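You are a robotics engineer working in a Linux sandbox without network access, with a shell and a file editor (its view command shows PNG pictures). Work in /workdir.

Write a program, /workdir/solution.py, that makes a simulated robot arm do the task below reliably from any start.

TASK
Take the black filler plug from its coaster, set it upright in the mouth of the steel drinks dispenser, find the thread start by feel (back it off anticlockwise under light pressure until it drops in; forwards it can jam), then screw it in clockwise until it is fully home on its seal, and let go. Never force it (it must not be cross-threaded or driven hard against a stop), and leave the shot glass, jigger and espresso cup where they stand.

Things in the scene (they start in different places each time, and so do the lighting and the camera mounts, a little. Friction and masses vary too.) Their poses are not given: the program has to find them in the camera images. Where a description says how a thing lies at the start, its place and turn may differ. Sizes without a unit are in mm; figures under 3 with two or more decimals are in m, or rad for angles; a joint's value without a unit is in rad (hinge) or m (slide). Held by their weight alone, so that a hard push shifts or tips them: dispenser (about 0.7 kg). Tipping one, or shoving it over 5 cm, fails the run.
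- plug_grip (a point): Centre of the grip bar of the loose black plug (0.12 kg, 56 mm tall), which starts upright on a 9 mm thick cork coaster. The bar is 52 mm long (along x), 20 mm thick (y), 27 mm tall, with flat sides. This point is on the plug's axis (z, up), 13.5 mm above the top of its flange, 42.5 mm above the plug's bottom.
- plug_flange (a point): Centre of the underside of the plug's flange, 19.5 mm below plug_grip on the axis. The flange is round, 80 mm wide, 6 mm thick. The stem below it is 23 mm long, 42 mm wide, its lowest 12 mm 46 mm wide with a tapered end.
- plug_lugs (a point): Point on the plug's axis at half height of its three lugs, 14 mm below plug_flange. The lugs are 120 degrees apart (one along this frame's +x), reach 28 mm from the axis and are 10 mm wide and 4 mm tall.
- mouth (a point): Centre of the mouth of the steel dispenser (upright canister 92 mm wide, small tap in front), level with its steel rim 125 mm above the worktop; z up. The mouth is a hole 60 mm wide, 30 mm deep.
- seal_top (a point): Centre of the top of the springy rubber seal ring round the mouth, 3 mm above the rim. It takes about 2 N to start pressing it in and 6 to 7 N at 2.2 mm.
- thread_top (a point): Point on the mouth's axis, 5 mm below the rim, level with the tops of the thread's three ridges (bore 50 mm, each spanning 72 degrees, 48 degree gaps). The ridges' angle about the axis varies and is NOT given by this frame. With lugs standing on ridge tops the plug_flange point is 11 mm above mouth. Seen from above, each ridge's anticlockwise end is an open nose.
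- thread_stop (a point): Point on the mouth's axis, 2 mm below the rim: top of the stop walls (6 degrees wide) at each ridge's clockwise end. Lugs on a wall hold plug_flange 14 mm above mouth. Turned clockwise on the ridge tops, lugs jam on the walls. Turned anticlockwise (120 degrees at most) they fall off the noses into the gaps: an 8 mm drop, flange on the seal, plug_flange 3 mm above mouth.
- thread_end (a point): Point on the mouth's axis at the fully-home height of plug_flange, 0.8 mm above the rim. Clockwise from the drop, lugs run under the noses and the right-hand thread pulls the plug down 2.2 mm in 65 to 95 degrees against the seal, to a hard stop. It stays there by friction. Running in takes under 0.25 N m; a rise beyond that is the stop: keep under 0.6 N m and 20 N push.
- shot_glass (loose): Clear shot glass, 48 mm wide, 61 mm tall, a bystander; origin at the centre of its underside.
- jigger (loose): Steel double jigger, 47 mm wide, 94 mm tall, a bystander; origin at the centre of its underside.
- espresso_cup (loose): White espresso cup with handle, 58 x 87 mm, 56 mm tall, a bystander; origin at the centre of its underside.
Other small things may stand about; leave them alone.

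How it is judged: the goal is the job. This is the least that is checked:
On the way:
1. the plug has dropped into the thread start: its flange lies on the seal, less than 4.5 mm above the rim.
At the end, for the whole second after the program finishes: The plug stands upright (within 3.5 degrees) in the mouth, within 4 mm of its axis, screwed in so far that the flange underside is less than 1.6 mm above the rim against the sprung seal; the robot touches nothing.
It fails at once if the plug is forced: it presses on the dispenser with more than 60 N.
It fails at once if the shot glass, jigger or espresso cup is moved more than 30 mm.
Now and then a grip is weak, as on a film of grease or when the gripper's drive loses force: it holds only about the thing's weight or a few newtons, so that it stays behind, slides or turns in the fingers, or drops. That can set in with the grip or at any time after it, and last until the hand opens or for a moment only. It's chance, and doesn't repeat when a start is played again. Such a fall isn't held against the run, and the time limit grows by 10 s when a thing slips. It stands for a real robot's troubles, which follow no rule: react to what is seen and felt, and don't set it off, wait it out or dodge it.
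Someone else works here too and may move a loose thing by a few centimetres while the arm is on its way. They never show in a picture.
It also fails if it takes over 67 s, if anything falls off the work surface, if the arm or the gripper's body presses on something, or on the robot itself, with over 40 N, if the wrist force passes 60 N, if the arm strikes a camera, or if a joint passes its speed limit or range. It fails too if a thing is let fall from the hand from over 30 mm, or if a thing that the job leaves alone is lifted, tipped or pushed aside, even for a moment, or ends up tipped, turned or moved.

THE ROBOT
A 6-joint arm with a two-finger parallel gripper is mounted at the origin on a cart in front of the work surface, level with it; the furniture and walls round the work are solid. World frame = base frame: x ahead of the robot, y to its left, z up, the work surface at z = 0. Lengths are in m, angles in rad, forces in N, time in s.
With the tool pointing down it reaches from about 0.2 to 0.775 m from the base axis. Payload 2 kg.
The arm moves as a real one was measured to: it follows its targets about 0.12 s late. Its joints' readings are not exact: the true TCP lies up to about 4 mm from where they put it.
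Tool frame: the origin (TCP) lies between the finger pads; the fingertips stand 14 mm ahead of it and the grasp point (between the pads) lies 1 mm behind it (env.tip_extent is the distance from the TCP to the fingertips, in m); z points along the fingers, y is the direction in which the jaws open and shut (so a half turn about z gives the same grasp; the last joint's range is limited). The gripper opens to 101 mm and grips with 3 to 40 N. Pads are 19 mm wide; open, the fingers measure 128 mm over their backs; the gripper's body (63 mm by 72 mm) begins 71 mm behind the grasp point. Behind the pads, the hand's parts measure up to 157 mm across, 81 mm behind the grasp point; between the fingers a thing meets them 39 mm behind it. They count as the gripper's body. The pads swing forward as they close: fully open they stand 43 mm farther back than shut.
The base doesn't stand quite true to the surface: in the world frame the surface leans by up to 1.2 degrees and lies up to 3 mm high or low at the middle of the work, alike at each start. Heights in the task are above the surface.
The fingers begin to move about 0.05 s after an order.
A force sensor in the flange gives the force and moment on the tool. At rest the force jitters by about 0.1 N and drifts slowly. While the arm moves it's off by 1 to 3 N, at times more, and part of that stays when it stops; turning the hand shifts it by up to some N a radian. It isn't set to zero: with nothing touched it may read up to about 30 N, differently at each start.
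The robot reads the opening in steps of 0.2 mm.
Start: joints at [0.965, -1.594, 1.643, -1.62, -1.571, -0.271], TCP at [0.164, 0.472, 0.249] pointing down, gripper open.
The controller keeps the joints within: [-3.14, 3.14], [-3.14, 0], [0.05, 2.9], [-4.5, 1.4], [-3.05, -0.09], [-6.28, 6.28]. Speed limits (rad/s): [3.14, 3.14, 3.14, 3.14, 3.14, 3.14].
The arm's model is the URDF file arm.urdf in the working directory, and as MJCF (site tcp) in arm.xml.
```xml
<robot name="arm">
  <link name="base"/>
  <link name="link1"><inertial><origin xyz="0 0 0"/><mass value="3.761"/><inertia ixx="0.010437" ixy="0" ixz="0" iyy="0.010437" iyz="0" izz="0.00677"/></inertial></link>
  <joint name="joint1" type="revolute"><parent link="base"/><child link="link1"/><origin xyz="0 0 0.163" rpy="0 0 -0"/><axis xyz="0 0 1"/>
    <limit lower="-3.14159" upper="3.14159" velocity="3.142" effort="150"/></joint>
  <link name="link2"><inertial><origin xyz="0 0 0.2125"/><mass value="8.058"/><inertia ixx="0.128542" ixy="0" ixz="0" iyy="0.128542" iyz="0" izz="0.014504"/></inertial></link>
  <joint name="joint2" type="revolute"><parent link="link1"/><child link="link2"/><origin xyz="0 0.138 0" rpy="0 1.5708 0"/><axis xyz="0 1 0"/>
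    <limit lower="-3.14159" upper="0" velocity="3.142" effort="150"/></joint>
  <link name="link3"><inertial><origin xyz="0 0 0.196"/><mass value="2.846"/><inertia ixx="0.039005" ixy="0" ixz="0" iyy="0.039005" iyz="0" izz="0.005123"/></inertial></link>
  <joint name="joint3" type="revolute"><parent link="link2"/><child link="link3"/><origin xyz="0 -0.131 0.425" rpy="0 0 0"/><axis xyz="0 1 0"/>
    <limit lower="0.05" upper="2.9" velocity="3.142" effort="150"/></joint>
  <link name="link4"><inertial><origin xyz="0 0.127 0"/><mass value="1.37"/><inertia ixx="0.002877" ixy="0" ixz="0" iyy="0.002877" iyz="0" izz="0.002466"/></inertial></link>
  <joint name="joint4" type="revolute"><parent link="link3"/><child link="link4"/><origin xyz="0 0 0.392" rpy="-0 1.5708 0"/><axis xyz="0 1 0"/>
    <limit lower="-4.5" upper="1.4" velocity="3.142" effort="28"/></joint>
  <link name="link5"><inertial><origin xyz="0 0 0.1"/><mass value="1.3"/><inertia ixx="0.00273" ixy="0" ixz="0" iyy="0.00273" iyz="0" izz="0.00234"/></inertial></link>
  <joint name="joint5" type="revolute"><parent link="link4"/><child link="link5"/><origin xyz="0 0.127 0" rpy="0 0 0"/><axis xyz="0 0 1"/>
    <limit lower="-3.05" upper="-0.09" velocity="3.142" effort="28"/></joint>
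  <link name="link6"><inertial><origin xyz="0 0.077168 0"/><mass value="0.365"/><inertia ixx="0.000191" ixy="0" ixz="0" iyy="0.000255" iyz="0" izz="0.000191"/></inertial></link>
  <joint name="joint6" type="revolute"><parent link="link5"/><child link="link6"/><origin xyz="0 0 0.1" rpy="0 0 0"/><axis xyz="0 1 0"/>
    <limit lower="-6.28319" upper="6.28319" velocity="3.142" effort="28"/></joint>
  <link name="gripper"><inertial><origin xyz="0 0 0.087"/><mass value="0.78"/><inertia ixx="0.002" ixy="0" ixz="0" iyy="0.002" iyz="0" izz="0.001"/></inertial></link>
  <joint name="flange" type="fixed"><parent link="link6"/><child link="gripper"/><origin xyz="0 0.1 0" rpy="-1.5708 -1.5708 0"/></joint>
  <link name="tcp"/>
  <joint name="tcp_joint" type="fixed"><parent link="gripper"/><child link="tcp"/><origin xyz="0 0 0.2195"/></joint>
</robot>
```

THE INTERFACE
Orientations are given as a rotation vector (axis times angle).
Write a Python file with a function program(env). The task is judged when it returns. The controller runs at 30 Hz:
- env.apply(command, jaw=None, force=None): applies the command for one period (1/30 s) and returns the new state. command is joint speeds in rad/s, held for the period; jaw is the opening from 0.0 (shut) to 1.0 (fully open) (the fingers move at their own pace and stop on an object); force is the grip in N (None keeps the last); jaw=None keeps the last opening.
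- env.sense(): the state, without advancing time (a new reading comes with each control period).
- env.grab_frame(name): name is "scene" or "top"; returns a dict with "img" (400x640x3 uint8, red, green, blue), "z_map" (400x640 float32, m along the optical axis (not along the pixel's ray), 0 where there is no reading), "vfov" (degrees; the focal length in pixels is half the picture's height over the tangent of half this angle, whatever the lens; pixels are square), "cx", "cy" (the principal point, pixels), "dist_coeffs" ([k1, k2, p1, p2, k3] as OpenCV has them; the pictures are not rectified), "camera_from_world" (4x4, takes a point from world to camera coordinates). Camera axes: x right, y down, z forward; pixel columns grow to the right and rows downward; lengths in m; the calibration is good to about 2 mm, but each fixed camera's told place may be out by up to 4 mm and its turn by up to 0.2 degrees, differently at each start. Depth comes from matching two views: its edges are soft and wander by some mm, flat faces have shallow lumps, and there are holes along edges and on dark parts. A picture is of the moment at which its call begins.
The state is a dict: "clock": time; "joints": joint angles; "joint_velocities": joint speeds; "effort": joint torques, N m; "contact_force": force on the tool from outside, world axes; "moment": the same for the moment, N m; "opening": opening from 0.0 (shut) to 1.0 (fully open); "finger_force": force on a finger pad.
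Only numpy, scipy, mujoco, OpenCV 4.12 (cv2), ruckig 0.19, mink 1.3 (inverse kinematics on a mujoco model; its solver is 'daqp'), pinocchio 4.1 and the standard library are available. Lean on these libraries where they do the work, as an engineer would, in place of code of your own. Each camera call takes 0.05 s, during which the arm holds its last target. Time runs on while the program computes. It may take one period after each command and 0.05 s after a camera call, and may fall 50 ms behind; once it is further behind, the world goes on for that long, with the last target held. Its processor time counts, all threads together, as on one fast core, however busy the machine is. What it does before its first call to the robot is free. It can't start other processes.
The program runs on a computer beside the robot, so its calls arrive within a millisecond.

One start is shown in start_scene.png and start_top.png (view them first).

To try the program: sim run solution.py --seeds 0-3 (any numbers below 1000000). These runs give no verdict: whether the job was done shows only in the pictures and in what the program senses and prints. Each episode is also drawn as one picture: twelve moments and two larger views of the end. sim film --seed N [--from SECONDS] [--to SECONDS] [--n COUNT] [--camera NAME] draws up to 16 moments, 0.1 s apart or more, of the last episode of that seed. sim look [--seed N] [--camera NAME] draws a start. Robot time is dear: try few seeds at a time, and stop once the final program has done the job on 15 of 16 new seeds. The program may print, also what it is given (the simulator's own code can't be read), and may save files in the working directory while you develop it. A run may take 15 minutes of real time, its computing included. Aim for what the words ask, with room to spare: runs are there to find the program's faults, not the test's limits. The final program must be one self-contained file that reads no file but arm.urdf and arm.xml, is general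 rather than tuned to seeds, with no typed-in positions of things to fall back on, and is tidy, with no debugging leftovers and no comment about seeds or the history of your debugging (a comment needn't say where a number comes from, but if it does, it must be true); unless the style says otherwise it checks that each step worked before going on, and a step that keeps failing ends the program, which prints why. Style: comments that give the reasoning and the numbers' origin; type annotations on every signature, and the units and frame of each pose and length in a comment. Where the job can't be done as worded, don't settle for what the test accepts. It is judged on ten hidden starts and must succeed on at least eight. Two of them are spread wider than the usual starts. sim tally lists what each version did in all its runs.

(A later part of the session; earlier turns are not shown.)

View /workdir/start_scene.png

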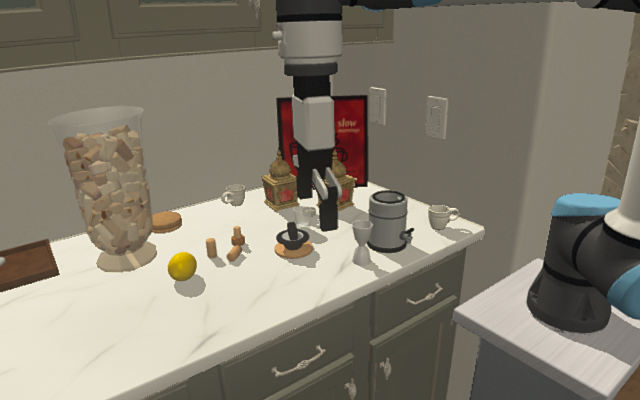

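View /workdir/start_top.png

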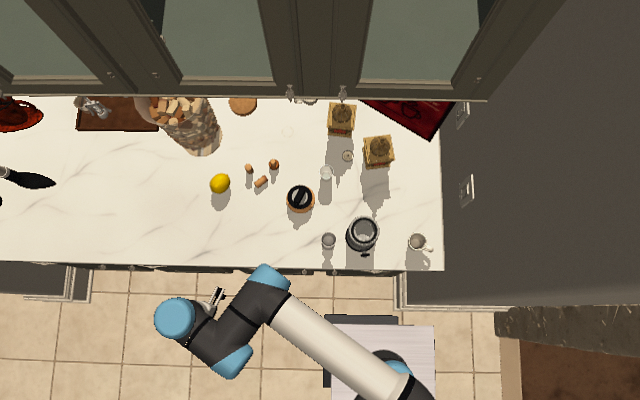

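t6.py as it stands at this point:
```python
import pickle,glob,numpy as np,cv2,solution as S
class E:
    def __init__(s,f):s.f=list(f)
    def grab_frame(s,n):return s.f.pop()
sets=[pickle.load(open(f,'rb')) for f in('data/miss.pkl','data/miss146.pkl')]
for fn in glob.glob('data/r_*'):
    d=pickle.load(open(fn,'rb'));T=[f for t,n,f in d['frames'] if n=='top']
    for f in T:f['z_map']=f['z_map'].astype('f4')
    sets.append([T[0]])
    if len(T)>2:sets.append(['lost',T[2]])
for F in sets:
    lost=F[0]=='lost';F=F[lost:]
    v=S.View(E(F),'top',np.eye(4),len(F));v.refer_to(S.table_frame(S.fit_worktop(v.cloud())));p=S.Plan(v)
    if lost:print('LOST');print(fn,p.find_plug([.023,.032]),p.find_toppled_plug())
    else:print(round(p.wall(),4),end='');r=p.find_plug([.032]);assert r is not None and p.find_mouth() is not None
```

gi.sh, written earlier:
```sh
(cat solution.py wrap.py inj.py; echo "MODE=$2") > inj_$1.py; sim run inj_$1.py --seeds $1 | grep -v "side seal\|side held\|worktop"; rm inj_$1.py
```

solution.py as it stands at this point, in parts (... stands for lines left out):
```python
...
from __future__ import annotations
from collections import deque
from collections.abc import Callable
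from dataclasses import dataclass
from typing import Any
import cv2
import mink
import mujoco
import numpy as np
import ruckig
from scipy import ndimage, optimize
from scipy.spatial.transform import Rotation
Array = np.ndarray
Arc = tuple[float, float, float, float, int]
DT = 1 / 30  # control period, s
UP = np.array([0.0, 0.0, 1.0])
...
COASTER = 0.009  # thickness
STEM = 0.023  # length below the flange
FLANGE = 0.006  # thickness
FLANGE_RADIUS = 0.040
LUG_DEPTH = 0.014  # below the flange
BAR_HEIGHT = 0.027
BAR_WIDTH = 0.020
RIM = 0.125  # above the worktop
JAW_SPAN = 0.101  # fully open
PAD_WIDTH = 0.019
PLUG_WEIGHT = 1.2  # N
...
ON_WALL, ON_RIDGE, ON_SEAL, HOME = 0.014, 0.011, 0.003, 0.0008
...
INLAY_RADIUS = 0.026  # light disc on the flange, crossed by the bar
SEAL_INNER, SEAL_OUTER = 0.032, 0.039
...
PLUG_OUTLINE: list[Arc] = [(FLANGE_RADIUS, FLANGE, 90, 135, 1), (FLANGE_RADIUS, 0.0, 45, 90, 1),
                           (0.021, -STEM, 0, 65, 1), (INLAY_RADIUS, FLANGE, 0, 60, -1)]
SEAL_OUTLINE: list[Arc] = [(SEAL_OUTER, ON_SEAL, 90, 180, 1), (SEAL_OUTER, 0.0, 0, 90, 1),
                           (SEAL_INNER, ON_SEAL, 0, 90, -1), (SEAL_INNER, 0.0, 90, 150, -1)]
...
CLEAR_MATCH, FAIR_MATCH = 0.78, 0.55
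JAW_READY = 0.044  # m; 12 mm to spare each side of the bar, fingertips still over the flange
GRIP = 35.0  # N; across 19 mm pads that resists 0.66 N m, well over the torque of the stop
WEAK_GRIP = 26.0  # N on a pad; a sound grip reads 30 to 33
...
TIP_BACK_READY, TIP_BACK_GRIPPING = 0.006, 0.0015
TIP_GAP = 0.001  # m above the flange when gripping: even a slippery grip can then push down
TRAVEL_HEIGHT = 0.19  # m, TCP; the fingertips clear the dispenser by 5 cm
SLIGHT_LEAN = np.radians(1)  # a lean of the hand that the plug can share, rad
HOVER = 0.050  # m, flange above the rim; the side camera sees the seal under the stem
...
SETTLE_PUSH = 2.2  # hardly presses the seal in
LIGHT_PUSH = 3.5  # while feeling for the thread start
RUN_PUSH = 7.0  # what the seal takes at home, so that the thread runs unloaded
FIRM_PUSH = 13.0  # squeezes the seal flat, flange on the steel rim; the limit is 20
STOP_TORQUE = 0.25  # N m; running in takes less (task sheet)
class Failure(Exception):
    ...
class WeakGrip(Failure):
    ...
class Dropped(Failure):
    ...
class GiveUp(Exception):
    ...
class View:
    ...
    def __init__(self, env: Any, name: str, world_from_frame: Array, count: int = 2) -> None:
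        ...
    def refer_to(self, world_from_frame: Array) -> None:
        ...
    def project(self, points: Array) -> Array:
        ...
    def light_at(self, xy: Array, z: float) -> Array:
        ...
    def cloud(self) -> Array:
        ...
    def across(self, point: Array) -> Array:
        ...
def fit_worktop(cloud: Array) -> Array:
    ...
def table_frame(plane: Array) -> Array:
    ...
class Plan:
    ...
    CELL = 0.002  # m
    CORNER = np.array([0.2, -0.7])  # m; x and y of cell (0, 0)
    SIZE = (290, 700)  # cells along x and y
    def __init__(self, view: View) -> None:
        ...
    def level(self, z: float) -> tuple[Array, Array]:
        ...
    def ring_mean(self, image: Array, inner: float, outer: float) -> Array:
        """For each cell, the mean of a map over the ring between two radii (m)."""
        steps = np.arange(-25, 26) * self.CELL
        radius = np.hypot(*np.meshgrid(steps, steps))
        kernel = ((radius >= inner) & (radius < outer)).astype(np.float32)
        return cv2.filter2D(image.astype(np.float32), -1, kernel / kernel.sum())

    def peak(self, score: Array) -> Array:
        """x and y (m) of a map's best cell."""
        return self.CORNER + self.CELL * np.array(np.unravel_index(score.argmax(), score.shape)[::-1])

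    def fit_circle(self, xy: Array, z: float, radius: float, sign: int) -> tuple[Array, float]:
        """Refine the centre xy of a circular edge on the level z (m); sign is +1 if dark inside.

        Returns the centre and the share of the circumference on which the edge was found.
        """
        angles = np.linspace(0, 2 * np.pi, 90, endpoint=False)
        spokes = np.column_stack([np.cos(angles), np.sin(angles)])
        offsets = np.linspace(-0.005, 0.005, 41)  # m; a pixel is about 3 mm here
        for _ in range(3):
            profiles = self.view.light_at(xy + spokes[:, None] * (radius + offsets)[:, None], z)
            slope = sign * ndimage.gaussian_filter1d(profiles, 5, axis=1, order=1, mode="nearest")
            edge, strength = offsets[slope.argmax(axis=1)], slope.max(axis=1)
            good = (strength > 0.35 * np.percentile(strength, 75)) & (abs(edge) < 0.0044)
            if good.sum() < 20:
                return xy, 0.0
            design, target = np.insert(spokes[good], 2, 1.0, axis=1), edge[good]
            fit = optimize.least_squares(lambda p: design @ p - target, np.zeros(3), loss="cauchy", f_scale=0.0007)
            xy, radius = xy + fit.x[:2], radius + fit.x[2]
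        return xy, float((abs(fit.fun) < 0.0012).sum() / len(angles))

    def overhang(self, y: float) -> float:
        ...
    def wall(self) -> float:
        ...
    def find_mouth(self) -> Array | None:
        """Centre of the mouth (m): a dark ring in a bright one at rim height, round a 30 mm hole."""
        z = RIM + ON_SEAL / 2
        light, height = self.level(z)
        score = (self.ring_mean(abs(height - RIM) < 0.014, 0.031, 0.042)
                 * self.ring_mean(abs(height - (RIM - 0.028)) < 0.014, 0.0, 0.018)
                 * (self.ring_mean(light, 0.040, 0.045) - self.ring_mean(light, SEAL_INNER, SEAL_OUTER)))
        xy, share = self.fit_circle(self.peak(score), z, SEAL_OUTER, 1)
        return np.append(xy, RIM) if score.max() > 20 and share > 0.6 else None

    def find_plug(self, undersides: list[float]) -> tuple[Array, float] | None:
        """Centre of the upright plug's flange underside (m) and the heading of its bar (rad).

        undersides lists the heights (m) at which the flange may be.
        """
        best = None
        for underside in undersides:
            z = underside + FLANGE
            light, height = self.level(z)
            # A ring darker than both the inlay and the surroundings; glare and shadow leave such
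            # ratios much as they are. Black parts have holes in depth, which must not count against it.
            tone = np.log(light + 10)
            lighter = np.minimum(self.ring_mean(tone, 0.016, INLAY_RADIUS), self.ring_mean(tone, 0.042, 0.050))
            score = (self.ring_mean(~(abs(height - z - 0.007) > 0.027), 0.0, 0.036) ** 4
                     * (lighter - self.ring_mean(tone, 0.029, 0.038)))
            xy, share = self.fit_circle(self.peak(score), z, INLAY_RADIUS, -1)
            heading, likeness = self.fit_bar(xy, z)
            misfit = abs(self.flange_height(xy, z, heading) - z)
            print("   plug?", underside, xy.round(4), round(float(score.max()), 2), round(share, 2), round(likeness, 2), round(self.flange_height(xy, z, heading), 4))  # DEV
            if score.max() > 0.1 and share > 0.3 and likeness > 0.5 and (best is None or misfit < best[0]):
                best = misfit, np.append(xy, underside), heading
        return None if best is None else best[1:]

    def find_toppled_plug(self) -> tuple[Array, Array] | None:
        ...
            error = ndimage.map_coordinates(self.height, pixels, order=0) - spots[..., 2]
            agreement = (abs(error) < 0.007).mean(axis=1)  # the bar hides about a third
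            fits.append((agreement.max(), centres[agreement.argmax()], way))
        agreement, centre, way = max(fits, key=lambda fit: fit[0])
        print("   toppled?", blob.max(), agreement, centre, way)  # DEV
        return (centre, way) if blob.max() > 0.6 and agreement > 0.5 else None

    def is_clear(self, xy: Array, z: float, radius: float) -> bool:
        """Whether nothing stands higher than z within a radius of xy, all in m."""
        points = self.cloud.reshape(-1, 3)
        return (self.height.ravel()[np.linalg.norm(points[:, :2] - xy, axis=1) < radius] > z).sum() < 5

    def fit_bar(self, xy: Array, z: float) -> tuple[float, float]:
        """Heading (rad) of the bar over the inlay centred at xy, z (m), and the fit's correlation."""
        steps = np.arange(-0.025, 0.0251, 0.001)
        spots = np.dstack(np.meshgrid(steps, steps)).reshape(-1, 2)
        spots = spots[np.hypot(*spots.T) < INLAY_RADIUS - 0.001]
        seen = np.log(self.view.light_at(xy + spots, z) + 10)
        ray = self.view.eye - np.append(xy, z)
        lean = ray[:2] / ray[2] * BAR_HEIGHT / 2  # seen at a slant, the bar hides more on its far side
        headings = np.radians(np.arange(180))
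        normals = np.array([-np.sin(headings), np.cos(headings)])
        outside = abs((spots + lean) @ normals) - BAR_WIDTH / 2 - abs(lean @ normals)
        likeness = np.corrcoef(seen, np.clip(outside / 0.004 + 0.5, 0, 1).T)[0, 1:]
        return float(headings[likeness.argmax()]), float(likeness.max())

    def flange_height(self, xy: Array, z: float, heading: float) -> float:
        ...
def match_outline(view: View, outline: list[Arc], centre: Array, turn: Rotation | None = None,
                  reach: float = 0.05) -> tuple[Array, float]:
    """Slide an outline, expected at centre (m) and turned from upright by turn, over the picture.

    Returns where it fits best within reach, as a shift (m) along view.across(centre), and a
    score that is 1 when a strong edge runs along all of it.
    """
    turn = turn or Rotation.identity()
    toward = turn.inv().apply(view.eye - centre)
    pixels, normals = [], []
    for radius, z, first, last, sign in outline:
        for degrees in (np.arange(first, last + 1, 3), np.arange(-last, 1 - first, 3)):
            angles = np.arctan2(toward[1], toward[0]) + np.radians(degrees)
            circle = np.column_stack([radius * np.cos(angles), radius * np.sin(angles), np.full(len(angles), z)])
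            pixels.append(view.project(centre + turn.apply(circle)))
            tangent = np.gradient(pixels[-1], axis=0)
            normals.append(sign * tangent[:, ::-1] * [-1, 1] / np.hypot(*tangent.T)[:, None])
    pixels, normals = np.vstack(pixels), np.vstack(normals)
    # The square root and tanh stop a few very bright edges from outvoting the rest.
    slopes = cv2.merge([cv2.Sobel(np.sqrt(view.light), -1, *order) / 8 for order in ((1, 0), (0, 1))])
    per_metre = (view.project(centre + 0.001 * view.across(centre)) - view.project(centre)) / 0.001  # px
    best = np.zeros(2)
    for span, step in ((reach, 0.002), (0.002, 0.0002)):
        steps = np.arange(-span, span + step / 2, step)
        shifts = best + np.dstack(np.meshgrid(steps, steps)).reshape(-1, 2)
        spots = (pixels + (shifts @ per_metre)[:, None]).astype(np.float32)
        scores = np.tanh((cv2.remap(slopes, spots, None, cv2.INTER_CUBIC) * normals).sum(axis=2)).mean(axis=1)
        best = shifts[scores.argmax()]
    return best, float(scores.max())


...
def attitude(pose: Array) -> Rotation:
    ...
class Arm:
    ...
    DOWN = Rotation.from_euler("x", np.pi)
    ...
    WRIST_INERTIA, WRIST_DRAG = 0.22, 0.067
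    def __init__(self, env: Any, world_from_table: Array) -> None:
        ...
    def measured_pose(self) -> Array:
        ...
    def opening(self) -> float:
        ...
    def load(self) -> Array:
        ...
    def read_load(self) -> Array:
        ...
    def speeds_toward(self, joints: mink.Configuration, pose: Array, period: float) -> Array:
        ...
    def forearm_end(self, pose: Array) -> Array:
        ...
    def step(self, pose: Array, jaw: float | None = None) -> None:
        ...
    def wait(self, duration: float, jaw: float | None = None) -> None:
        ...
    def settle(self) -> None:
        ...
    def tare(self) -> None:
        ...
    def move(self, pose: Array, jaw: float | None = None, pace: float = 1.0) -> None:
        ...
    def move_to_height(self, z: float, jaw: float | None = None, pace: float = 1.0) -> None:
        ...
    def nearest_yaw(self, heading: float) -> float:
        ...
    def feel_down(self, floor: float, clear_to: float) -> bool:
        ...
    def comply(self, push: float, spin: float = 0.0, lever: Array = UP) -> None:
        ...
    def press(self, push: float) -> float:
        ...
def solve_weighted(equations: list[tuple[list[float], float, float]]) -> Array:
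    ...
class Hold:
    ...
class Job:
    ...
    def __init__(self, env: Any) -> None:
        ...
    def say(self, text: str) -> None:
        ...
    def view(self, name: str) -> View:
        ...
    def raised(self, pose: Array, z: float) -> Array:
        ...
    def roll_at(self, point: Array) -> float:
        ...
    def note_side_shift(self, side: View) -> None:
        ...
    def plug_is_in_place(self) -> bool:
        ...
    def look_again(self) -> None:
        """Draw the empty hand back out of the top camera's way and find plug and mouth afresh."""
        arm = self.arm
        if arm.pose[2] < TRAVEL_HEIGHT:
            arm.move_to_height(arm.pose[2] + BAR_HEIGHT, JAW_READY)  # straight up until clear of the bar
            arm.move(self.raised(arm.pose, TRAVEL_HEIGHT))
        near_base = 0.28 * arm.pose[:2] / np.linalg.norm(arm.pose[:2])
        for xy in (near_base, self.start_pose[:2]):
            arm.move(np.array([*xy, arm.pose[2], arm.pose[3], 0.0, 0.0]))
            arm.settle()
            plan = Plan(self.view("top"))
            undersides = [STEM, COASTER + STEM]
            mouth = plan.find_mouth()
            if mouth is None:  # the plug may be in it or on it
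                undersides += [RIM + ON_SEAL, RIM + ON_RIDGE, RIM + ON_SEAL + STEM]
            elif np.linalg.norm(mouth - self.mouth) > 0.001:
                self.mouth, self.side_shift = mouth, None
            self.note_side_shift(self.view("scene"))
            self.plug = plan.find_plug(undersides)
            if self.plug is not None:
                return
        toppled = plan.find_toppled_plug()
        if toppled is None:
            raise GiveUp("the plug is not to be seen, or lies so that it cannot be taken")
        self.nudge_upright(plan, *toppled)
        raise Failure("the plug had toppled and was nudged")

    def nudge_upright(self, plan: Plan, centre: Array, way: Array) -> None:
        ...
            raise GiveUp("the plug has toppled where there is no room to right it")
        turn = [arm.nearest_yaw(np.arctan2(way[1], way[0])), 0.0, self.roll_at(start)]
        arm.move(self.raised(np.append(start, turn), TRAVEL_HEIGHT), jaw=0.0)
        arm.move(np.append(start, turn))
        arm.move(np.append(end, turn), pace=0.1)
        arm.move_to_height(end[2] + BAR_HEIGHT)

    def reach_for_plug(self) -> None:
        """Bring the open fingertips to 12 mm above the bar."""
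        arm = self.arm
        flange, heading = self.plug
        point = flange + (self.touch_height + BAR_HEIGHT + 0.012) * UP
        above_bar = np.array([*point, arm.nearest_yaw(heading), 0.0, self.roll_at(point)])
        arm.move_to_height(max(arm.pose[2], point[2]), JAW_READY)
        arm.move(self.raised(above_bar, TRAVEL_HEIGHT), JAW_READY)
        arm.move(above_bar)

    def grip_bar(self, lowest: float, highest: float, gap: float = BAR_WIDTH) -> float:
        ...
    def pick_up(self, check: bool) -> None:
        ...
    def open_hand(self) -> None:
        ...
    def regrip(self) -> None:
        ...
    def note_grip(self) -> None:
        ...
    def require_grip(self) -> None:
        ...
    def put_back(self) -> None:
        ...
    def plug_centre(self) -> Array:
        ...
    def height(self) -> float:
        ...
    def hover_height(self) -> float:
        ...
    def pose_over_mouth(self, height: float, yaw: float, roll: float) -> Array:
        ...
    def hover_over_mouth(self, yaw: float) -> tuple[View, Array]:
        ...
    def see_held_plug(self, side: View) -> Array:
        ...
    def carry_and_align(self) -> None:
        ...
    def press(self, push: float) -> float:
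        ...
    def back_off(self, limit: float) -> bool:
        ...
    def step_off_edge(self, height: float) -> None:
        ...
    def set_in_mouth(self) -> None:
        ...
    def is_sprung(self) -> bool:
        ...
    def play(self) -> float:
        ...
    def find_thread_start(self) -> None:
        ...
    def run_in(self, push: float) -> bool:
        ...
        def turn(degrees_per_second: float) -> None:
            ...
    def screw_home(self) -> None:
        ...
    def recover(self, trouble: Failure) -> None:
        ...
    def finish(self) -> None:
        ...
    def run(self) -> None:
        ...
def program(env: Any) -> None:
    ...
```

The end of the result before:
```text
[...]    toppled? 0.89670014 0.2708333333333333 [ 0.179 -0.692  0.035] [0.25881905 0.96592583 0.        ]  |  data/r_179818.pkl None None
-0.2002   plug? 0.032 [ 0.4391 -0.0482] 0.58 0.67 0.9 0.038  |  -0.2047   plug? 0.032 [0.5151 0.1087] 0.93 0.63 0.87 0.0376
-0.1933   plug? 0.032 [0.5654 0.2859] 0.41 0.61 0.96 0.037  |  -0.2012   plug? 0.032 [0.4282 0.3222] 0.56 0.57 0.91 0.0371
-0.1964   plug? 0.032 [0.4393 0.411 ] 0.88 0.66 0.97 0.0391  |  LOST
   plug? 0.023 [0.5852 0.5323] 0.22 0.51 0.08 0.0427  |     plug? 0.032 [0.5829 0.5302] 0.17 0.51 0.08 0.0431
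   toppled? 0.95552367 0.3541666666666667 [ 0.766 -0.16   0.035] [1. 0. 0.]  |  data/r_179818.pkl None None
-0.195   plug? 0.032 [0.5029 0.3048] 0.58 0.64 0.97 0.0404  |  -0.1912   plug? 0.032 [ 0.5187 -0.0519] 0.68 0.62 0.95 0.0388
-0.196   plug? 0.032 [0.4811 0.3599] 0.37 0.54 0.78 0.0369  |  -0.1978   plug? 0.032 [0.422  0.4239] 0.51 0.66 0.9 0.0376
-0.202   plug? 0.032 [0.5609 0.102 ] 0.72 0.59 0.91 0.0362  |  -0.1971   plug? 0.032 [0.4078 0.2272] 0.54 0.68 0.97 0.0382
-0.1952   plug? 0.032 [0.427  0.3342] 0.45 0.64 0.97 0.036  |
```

```bash
cd /workdir; python - <<'E'
s=open('solution.py').read()
def R(a,b):
    global s
    assert s.count(a)==1,(s.count(a),a)
    s=s.replace(a,b)
a=s.index("    def peak(self");b=s.index("    def fit_circle")
s=s[:a]+'''    def peaks(self, score: Array, least: float) -> list[Array]:
        """x and y (m) of up to four best cells of a map that score over least and lie 6 cm apart."""
        score, found = score.copy(), []
        while len(found) < 4 and score.max() > least:
            cell = cv2.minMaxLoc(score)[3]
            found.append(self.CORNER + self.CELL * np.array(cell))
            cv2.circle(score, cell, round(0.06 / self.CELL), 0.0, cv2.FILLED)
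        return found

'''+s[b:]
R('''        xy, share = self.fit_circle(self.peak(score), z, SEAL_OUTER, 1)
        return np.append(xy, RIM) if score.max() > 20 and share > 0.6 else None
''','''        for guess in self.peaks(score, 20):  # grey levels; a mouth scores about 100
            xy, share = self.fit_circle(guess, z, SEAL_OUTER, 1)
            if share > 0.6:
                return np.append(xy, RIM)
        return None
''')
a=s.index("            xy, share = self.fit_circle(self.peak(score), z, INLAY");b=s.index("    def is_clear")
s=s[:a]+'''            for guess in self.peaks(score, 0.1):  # plugs scored 0.3 and more
                xy, share = self.fit_circle(guess, z, INLAY_RADIUS, -1)
                heading, likeness = self.fit_bar(xy, z)
                print("   plug?", underside, xy.round(4), round(float(score.max()), 2), round(share, 2), round(likeness, 2), round(self.flange_height(xy, z, heading), 4))  # DEV
                if share > 0.3 and likeness > 0.5:
                    fits.append((abs(self.flange_height(xy, z, heading) - z), np.append(xy, underside), heading))
                    break
        return min(fits, key=lambda fit: fit[0])[1:] if fits else None

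    def find_toppled_plug(self) -> tuple[Array, Array] | None:
        """For a plug lying on flange edge and stem: its flange's centre (m) and the way to its raised side."""
        z = 0.035  # of that centre, m: the plug's shape makes it lean by 50 degrees
        light, height = self.level(z)
        dark = light < 0.6 * np.median(light[abs(height) < 0.01])
        blobs = self.ring_mean(dark & ~(abs(height - 0.05) > 0.035), 0.0, 0.03)
        steps = np.arange(-0.021, 0.022, 0.003)
        angles = np.linspace(0, 2 * np.pi, 24, endpoint=False)
        circle = np.column_stack([np.cos(angles), np.sin(angles), np.zeros(24)])
        face = np.vstack([0.033 * circle, 0.022 * circle])  # 24 spots on the black ring, 24 on the inlay
        for guess in self.peaks(blobs, 0.6):
            centres = np.insert(guess + np.dstack(np.meshgrid(steps, steps)).reshape(-1, 2), 2, z, axis=1)
            fits = []
            for way in circle:
                spots = centres[:, None] + Rotation.from_rotvec(np.radians(50) * np.cross(way, UP)).apply(face)
                pixels = self.view.project(spots).transpose(2, 0, 1)[::-1]
                agreement = (abs(ndimage.map_coordinates(self.height, pixels, order=0) - spots[..., 2]) < 0.007).mean(axis=1)
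                best = agreement.argmax()
                fits.append((agreement[best], centres[best], way, ndimage.map_coordinates(self.view.light, pixels[:, best], order=1)))
            agreement, centre, way, seen = max(fits, key=lambda fit: fit[0])
            print("   toppled?", agreement, centre, way, np.percentile(seen[24:], 85) / np.median(seen[:24]))  # DEV
            # The bar hides about a third of the face. If no inlay shows, the plug is on its back.
            if agreement > 0.5 and np.percentile(seen[24:], 85) > 1.5 * np.median(seen[:24]):
                return centre, way
        return None

'''+s[b:]
R('''        best = None
        for underside''','''        fits = []
        for underside''')
open('solution.py','w').write(s)
E
python t6.py | grep -A12 LOST | grep "LOST\|toppled\|pkl"
f(){ bash gi.sh "$@" | grep -v "printed\|lined up\|drawn\|1 run\|log \|give\|dropped to\|corrections\|plug? 0.0.. .0.58"; }
f 41 "('weak','hover_over_mouth',.5)" > o1 & f 42 "('drop','carry_and_align',.35)" > o2 & f 48 "('drop','carry_and_align',.6)" > o3 & f 49 "('drop','hover_over_mouth',.05)" > o4; wait; cat o[1-4]; rm o[1-4]
```

```text
LOST
   toppled? 0.375 [ 0.769 -0.162  0.035] [1. 0. 0.] 3.917512
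   toppled? 0.3125 [ 0.182 -0.686  0.035] [6.123234e-17 1.000000e+00 0.000000e+00] 1.1296115
   toppled? 0.3125 [0.784 0.151 0.035] [1. 0. 0.] 1.9263898
   toppled? 0.125 [ 0.203 -0.641  0.035] [1. 0. 0.] 1.0473818
data/r_179818.pkl None None
LOST
   toppled? 0.6041666666666666 [0.458 0.176 0.035] [-0.96592583  0.25881905  0.        ] 0.3153869
   toppled? 0.3958333333333333 [ 0.757 -0.13   0.035] [ 0.70710678 -0.70710678  0.        ] 1.006195
   toppled? 0.2916666666666667 [0.781 0.157 0.035] [1. 0. 0.] 1.6974003
   toppled? 0.2916666666666667 [ 0.188 -0.663  0.035] [-0.5        0.8660254  0.       ] 1.0015448
data/r_179818.pkl None None
LOST
   toppled? 0.6666666666666666 [0.545 0.346 0.035] [6.123234e-17 1.000000e+00 0.000000e+00] 1.0553112
   toppled? 0.3333333333333333 [ 0.772 -0.165  0.035] [1. 0. 0.] 3.2116604
   toppled? 0.2708333333333333 [ 0.182 -0.694  0.035] [0.5       0.8660254 0.       ] 1.4396611
   toppled? 0.3125 [0.784 0.122 0.035] [0.96592583 0.25881905 0.        ] 1.8680007
data/r_179818.pkl (array([0.54975383, 0.37115839, 0.023     ]), 0.24434609527920614) None
LOST
   toppled? 0.2708333333333333 [ 0.179 -0.692  0.035] [0.25881905 0.96592583 0.        ] 1.2775196
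   toppled? 0.375 [ 0.763 -0.136  0.035] [ 0.8660254 -0.5        0.       ] 1.0937222
data/r_179818.pkl None None
LOST
   toppled? 0.3541666666666667 [ 0.766 -0.16   0.035] [1. 0. 0.] 3.5619476
   toppled? 0.2916666666666667 [0.775 0.138 0.035] [ 0.8660254 -0.5        0.       ] 1.5787413
   toppled? 0.22916666666666666 [ 0.185 -0.688  0.035] [0.5       0.8660254 0.       ] 1.3882287
data/r_179818.pkl None None
seed 41: stopped at 67.00 s: out of time (67.0 s, 1.83 s of it while the program computed)
  peaks (forces smoothed over 0.04 s; joint_speed as a share of its limit): {'wrist_N': 9.13, 'joint_speed': 0.63}; upsets: ['dispenser was moved 15 mm at 1.4 s']
       plug? 0.032 [0.6011 0.2225] 0.31 0.61 0.95 0.0393
      2.7 s     side plug [ 1.6 -2.4] 0.97 ref [ 0.0122 -0.0058]
      2.7 s  the plug is hidden or has been moved: looking again
       plug? 0.023 [0.6036 0.2228] 0.24 0.6 0.95 0.0384
       plug? 0.032 [0.6012 0.2226] 0.31 0.6 0.95 0.0386
     13.0 s  gripped the plug
    INJECT ('weak', 'hover_over_mouth', 0.5) 14.2917
     17.0 s  the side camera does not show the plug in the fingers
       plug? 0.023 [0.5981 0.2248] 0.24 0.58 0.95 0.0401
       plug? 0.032 [0.5956 0.2246] 0.3 0.57 0.95 0.0399
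     27.6 s     side plug [ 1.6 -2.4] 0.97 ref [ 0.0014 -0.002 ]
     32.8 s  gripped the plug
     36.8 s  the side camera does not show the plug in the fingers
       plug? 0.023 [0.5926 0.2274] 0.24 0.54 0.96 0.0389
       plug? 0.032 [0.5902 0.2272] 0.31 0.54 0.95 0.0385
     47.6 s     side plug [ 2.8 -2.8] 0.94 ref [ 0.0014 -0.002 ]
     52.8 s  gripped the plug
     61.9 s  landed 6.9 mm above the rim
seed 42: ran (24.82 s, 1.38 s of it while the program computed)
  peaks (forces smoothed over 0.04 s; joint_speed as a share of its limit): {'wrist_N': 6.59, 'joint_speed': 0.81}
       plug? 0.032 [0.562 0.313] 0.32 0.51 0.85 0.0396
      2.7 s     side plug [-2.8  2.2] 0.94 ref [-0.003   0.0026]
      8.2 s  gripped the plug
    INJECT ('drop', 'carry_and_align', 0.35) 8.5917
      8.7 s  the grip has gone weak
      9.0 s  the plug has left the fingers
       toppled? 0.6875 [0.509 0.364 0.035] [ 0.9659 -0.2588  0.    ] 1.5941974
     18.1 s  the plug had toppled and was nudged
       toppled? 0.6875 [0.538 0.342 0.035] [0.2588 0.9659 0.    ] 1.4156612
       toppled? 0.3333333333333333 [ 0.766 -0.165  0.035] [1. 0. 0.] 3.2237594
       toppled? 0.2708333333333333 [ 0.188 -0.688  0.035] [0.2588 0.9659 0.    ] 1.1627239
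       toppled? 0.3125 [0.784 0.11  0.035] [0.7071 0.7071 0.    ] 1.5161749
    Stopped: the plug is not to be seen, or lies so that it cannot be taken
seed 48: ran (20.2 s, 0.98 s of it while the program computed)
  peaks (forces smoothed over 0.04 s; joint_speed as a share of its limit): {'wrist_N': 9.57, 'joint_speed': 0.7}; upsets: ['dispenser was moved 16 mm at 2.1 s']
       plug? 0.032 [0.392  0.3385] 0.76 0.64 0.9 0.0374
      2.4 s     side plug [-1.8  2. ] 0.95 ref None
      2.4 s  the plug is hidden or has been moved: looking again
       plug? 0.023 [0.3931 0.3393] 0.45 0.64 0.91 0.0374
       plug? 0.032 [0.392  0.3385] 0.78 0.66 0.9 0.0373
     12.2 s  gripped the plug
    INJECT ('drop', 'carry_and_align', 0.6) 12.8417
     12.9 s  the grip has gone weak
     13.2 s  the plug has left the fingers
       plug? 0.023 [0.5918 0.529 ] 0.19 0.49 0.04 0.0449
       plug? 0.023 [0.5918 0.5289] 0.21 0.5 0.04 0.0455
       toppled? 0.3333333333333333 [ 0.769 -0.157  0.035] [1. 0. 0.] 0.95189613
       toppled? 0.2916666666666667 [ 0.179 -0.693  0.035] [-0. -1.  0.] 1.2118034
       toppled? 0.2708333333333333 [0.784 0.142 0.035] [1. 0. 0.] 1.7368466
    Stopped: the plug is not to be seen, or lies so that it cannot be taken
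seed 49: ran (24.15 s, 1.17 s of it while the program computed)
  peaks (forces smoothed over 0.04 s; joint_speed as a share of its limit): {'wrist_N': 10.13, 'joint_speed': 0.49}; upsets: ['dispenser was moved 26 mm at 2.1 s']
       plug? 0.032 [0.3884 0.2989] 0.44 0.61 0.91 0.0365
      2.5 s     side plug [-3.2  2.6] 0.84 ref [-0.0018  0.0028]
      7.4 s  gripped the plug
    INJECT ('drop', 'hover_over_mouth', 0.05) 8.325000000000001
      8.7 s  the plug has left the fingers
       toppled? 0.6041666666666666 [0.473 0.288 0.035] [-0.9659 -0.2588  0.    ] 2.0090775
     17.6 s  the plug had toppled and was nudged
       toppled? 0.5833333333333334 [0.428 0.288 0.035] [0.9659 0.2588 0.    ] 0.86890674
       toppled? 0.3541666666666667 [ 0.778 -0.14   0.035] [ 0.9659 -0.2588  0.    ] 1.1890386
       toppled? 0.2916666666666667 [ 0.185 -0.691  0.035] [-0.5    0.866  0.   ] 1.0548091
       toppled? 0.3125 [0.781 0.121 0.035] [ 0.9659 -0.2588  0.    ] 1.2387569
    Stopped: the plug is not to be seen, or lies so that it cannot be taken
```

```bash
cd /workdir; cat > v5.py <<'E'
import pickle,glob,numpy as np,cv2,os
fs=sorted(glob.glob('data/r_*'),key=os.path.getmtime)[-4:];rows=[]
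for fn in fs:
    d=pickle.load(open(fn,'rb'));F=d['frames'];print(fn,[(round(t,1),n) for t,n,f in F])
    if d['log'][-1]['clock']>60:
        S=[f for t,n,f in F if n=='scene' and (14<t<18 or 34<t<38)][:2];r=[cv2.resize(f['img'][110:220,320:430],(660,660),interpolation=cv2.INTER_CUBIC) for f in S];r=np.hstack(r+[r[0]*0]*(3-len(r)));rows.insert(0,r)
    else:
        T=[f for t,n,f in F if n=='top'];S=[f for t,n,f in F if n=='scene']
        rows.append(np.hstack([cv2.resize(x,(495,330),interpolation=cv2.INTER_CUBIC) for x in(T[2]['img'][150:270,190:370],T[-1]['img'][150:270,190:370],S[-3]['img'][190:310,190:370],S[-2]['img'][190:310,190:370])]))
cv2.imwrite('pics/a.png',np.vstack(rows)[...,::-1])
E
python v5.py
```

View /workdir/pics/a.png

```text
data/r_221987.pkl [(0.1, 'top'), (0.2, 'scene'), (2.5, 'scene'), (4.9, 'top'), (5.1, 'scene'), (16.7, 'top'), (16.9, 'scene'), (18.5, 'top'), (18.7, 'scene')]
data/r_152007.pkl [(0.1, 'top'), (0.2, 'scene'), (2.8, 'scene'), (12.0, 'top'), (12.2, 'scene'), (13.9, 'top'), (14.1, 'scene'), (21.1, 'top'), (21.3, 'scene'), (22.9, 'top'), (23.2, 'scene')]
data/r_189518.pkl [(0.1, 'top'), (0.2, 'scene'), (2.6, 'scene'), (11.3, 'top'), (11.5, 'scene'), (13.3, 'top'), (13.4, 'scene'), (20.5, 'top'), (20.7, 'scene'), (22.4, 'top'), (22.6, 'scene')]
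data/r_192716.pkl [(0.1, 'top'), (0.2, 'scene'), (2.8, 'scene'), (5.6, 'top'), (5.7, 'scene'), (15.3, 'scene'), (17.1, 'scene'), (25.3, 'top'), (25.4, 'scene'), (27.7, 'scene'), (35.1, 'scene'), (36.9, 'scene'), (45.3, 'top'), (45.5, 'scene'), (47.7, 'scene'), (55.1, 'scene'), (56.9, 'scene')]
```

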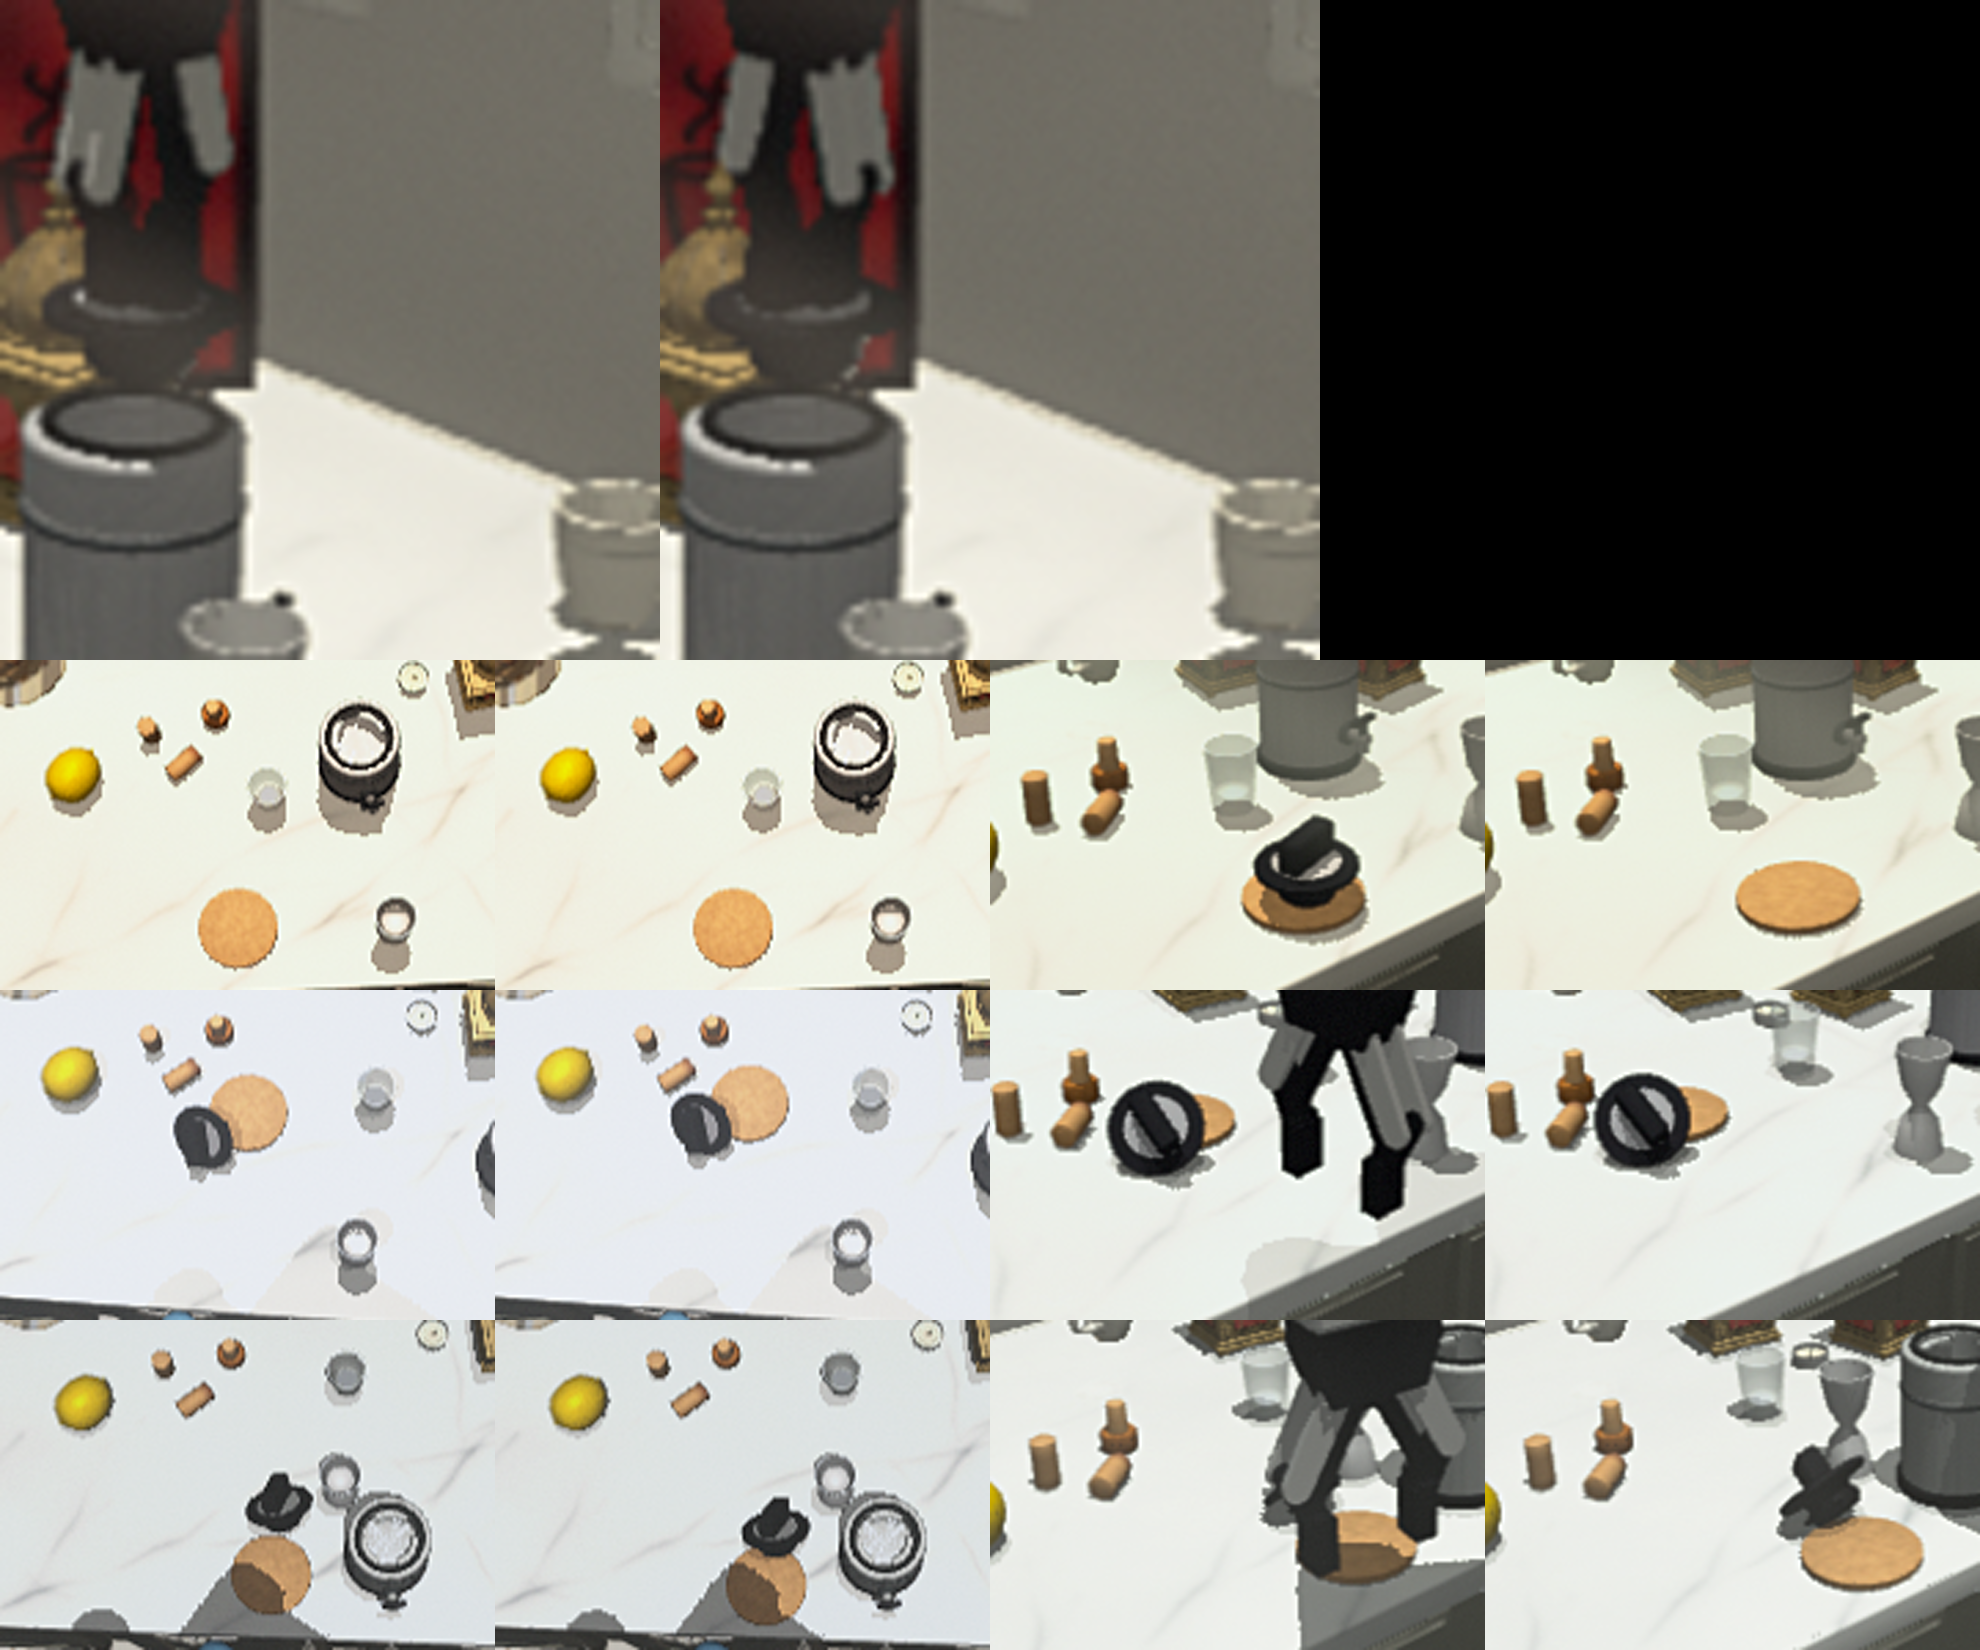

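```bash
cd /workdir; python - <<'E'
s=open('solution.py').read()
def cut(a,b):
    global s
    i=s.index(a);j=s.index(b,i);s=s[:i]+s[j:]
cut("    def find_toppled_plug","    def fit_bar")
cut("        toppled = plan.find","    def reach_for_plug")
s=s.replace("    def reach_for_plug",'        raise GiveUp("no upright plug is to be seen")\n\n    def reach_for_plug')
open('solution.py','w').write(s)
E
cat > t7.py <<'E'
import pickle,glob,numpy as np,cv2,re
src=open('solution.py').read()
np.set_printoptions(precision=1,suppress=True,linewidth=220)
def mod(gain):
    s=src.replace("order) / 8 for","order) / 8 * %g for"%gain).replace("        best = shifts[scores.argmax()]","        best = shifts[scores.argmax()]\n        if span==reach:SEC[0]=scores[np.linalg.norm(shifts-best,axis=1)>.006].max()")
    import types,sys;m=types.ModuleType('m%g'%gain);sys.modules[m.__name__]=m;m.SEC=[0];exec(s,m.__dict__);return m
M=[mod(g) for g in(1,2,4)]
class E:
    def __init__(s,f):s.f=f
    def grab_frame(s,n):return s.f
out=[]
for fn in glob.glob('data/r_*'):
    d=pickle.load(open(fn,'rb'));L=d['log']
    for t,n,f in d['frames']:
        l=[l for l in L if l['clock']<t]
        if n!='scene' or not l or not abs(l[-1]['h']-.05)<.002:continue
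        l=l[-1];r=[]
        for m in M:
            v=m.View(E(f),n,d['W'],1);a=m.attitude(l['x']);sh,sc=m.match_outline(v,m.PLUG_OUTLINE,l['x'][:3]+a.apply([0,0,-.0195]),a,.03);r+=[*sh*1e3,sc*100,m.SEC[0]*100]
        out.append((r[2],fn[7:13],np.array(r)))
out.sort(key=lambda x:x[0])
for o in out[:16]+out[-3:]:print(o[1],o[2])
A=np.array([o[2] for o in out]);print(len(A),np.std(A[:,4:6]-A[:,:2],0),np.std(A[8:,8:10]-A[8:,:2],0))
E
python t7.py
```

```text
192716 [ 4.4  1.6 37.1 34.1  8.   3.  50.8 42.   8.   3.2 61.6 48.3]
192716 [ 3.2  1.4 38.3 35.6  2.8  1.4 50.6 45.   1.6  2.4 59.8 51.8]
192716 [-14.6  28.4  39.1  34.8   4.2  -1.2  54.9  45.9   4.   -1.2  64.3  51.5]
192716 [-14.6  28.4  39.8  35.1   4.4  -1.2  53.2  46.9   4.   -1.4  62.2  52.7]
192716 [ 2.4 -1.4 42.9 37.8  1.8 -1.4 60.9 47.   1.2 -1.6 72.5 53.1]
192716 [ 2.2 -1.4 42.9 38.4  1.6 -1.6 61.1 47.9  1.2 -1.8 72.8 54.5]
182242 [ 8.2  9.6 49.7 48.6  0.2  9.6 62.3 55.9  0.4  9.6 67.6 56.9]
182242 [-3.6  9.4 54.2 38.  -3.6 10.  64.  44.3 -3.6 10.6 69.6 54. ]
240049 [-1.   2.  56.6 40.9 -2.4  2.  75.7 56.3 -2.6  2.  86.5 62.6]
240049 [-6.   2.  59.9 40.2 -6.4  2.2 76.9 55.7 -7.   2.4 84.8 65. ]
198871 [-2.   8.2 61.5 56.4 -1.2  8.  73.7 67.6 -1.2  8.  78.1 73.9]
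181409 [ 4.   5.2 63.3 23.4  4.4  4.8 73.1 29.5  4.6  4.8 79.2 32.6]
185040 [ 5.4  7.  64.1 35.   5.8  7.  77.  45.2  6.   6.8 84.5 52.4]
185040 [ 2.2  7.  65.9 36.5  2.   7.  76.7 46.4  2.   6.8 81.8 53.5]
223423 [ 2.6  0.  66.6 36.1  3.   0.  81.  40.9  3.2  0.  88.9 45.5]
181409 [ 1.   5.2 66.7 30.1  0.6  5.  76.6 39.6  0.   4.8 81.7 45.2]
176018 [  3.    4.   94.9  60.    3.    4.   99.7  64.9   3.    4.  100.   66.2]
186098 [  3.6  -1.2  95.   60.9   3.2  -1.   99.7  70.1   3.2  -1.  100.   75. ]
212779 [  5.6   7.2  95.1  65.5   6.    7.2  99.3  72.8   6.    7.2 100.   75.1]
95 [2.9 4.3] [0.8 0.4]
```

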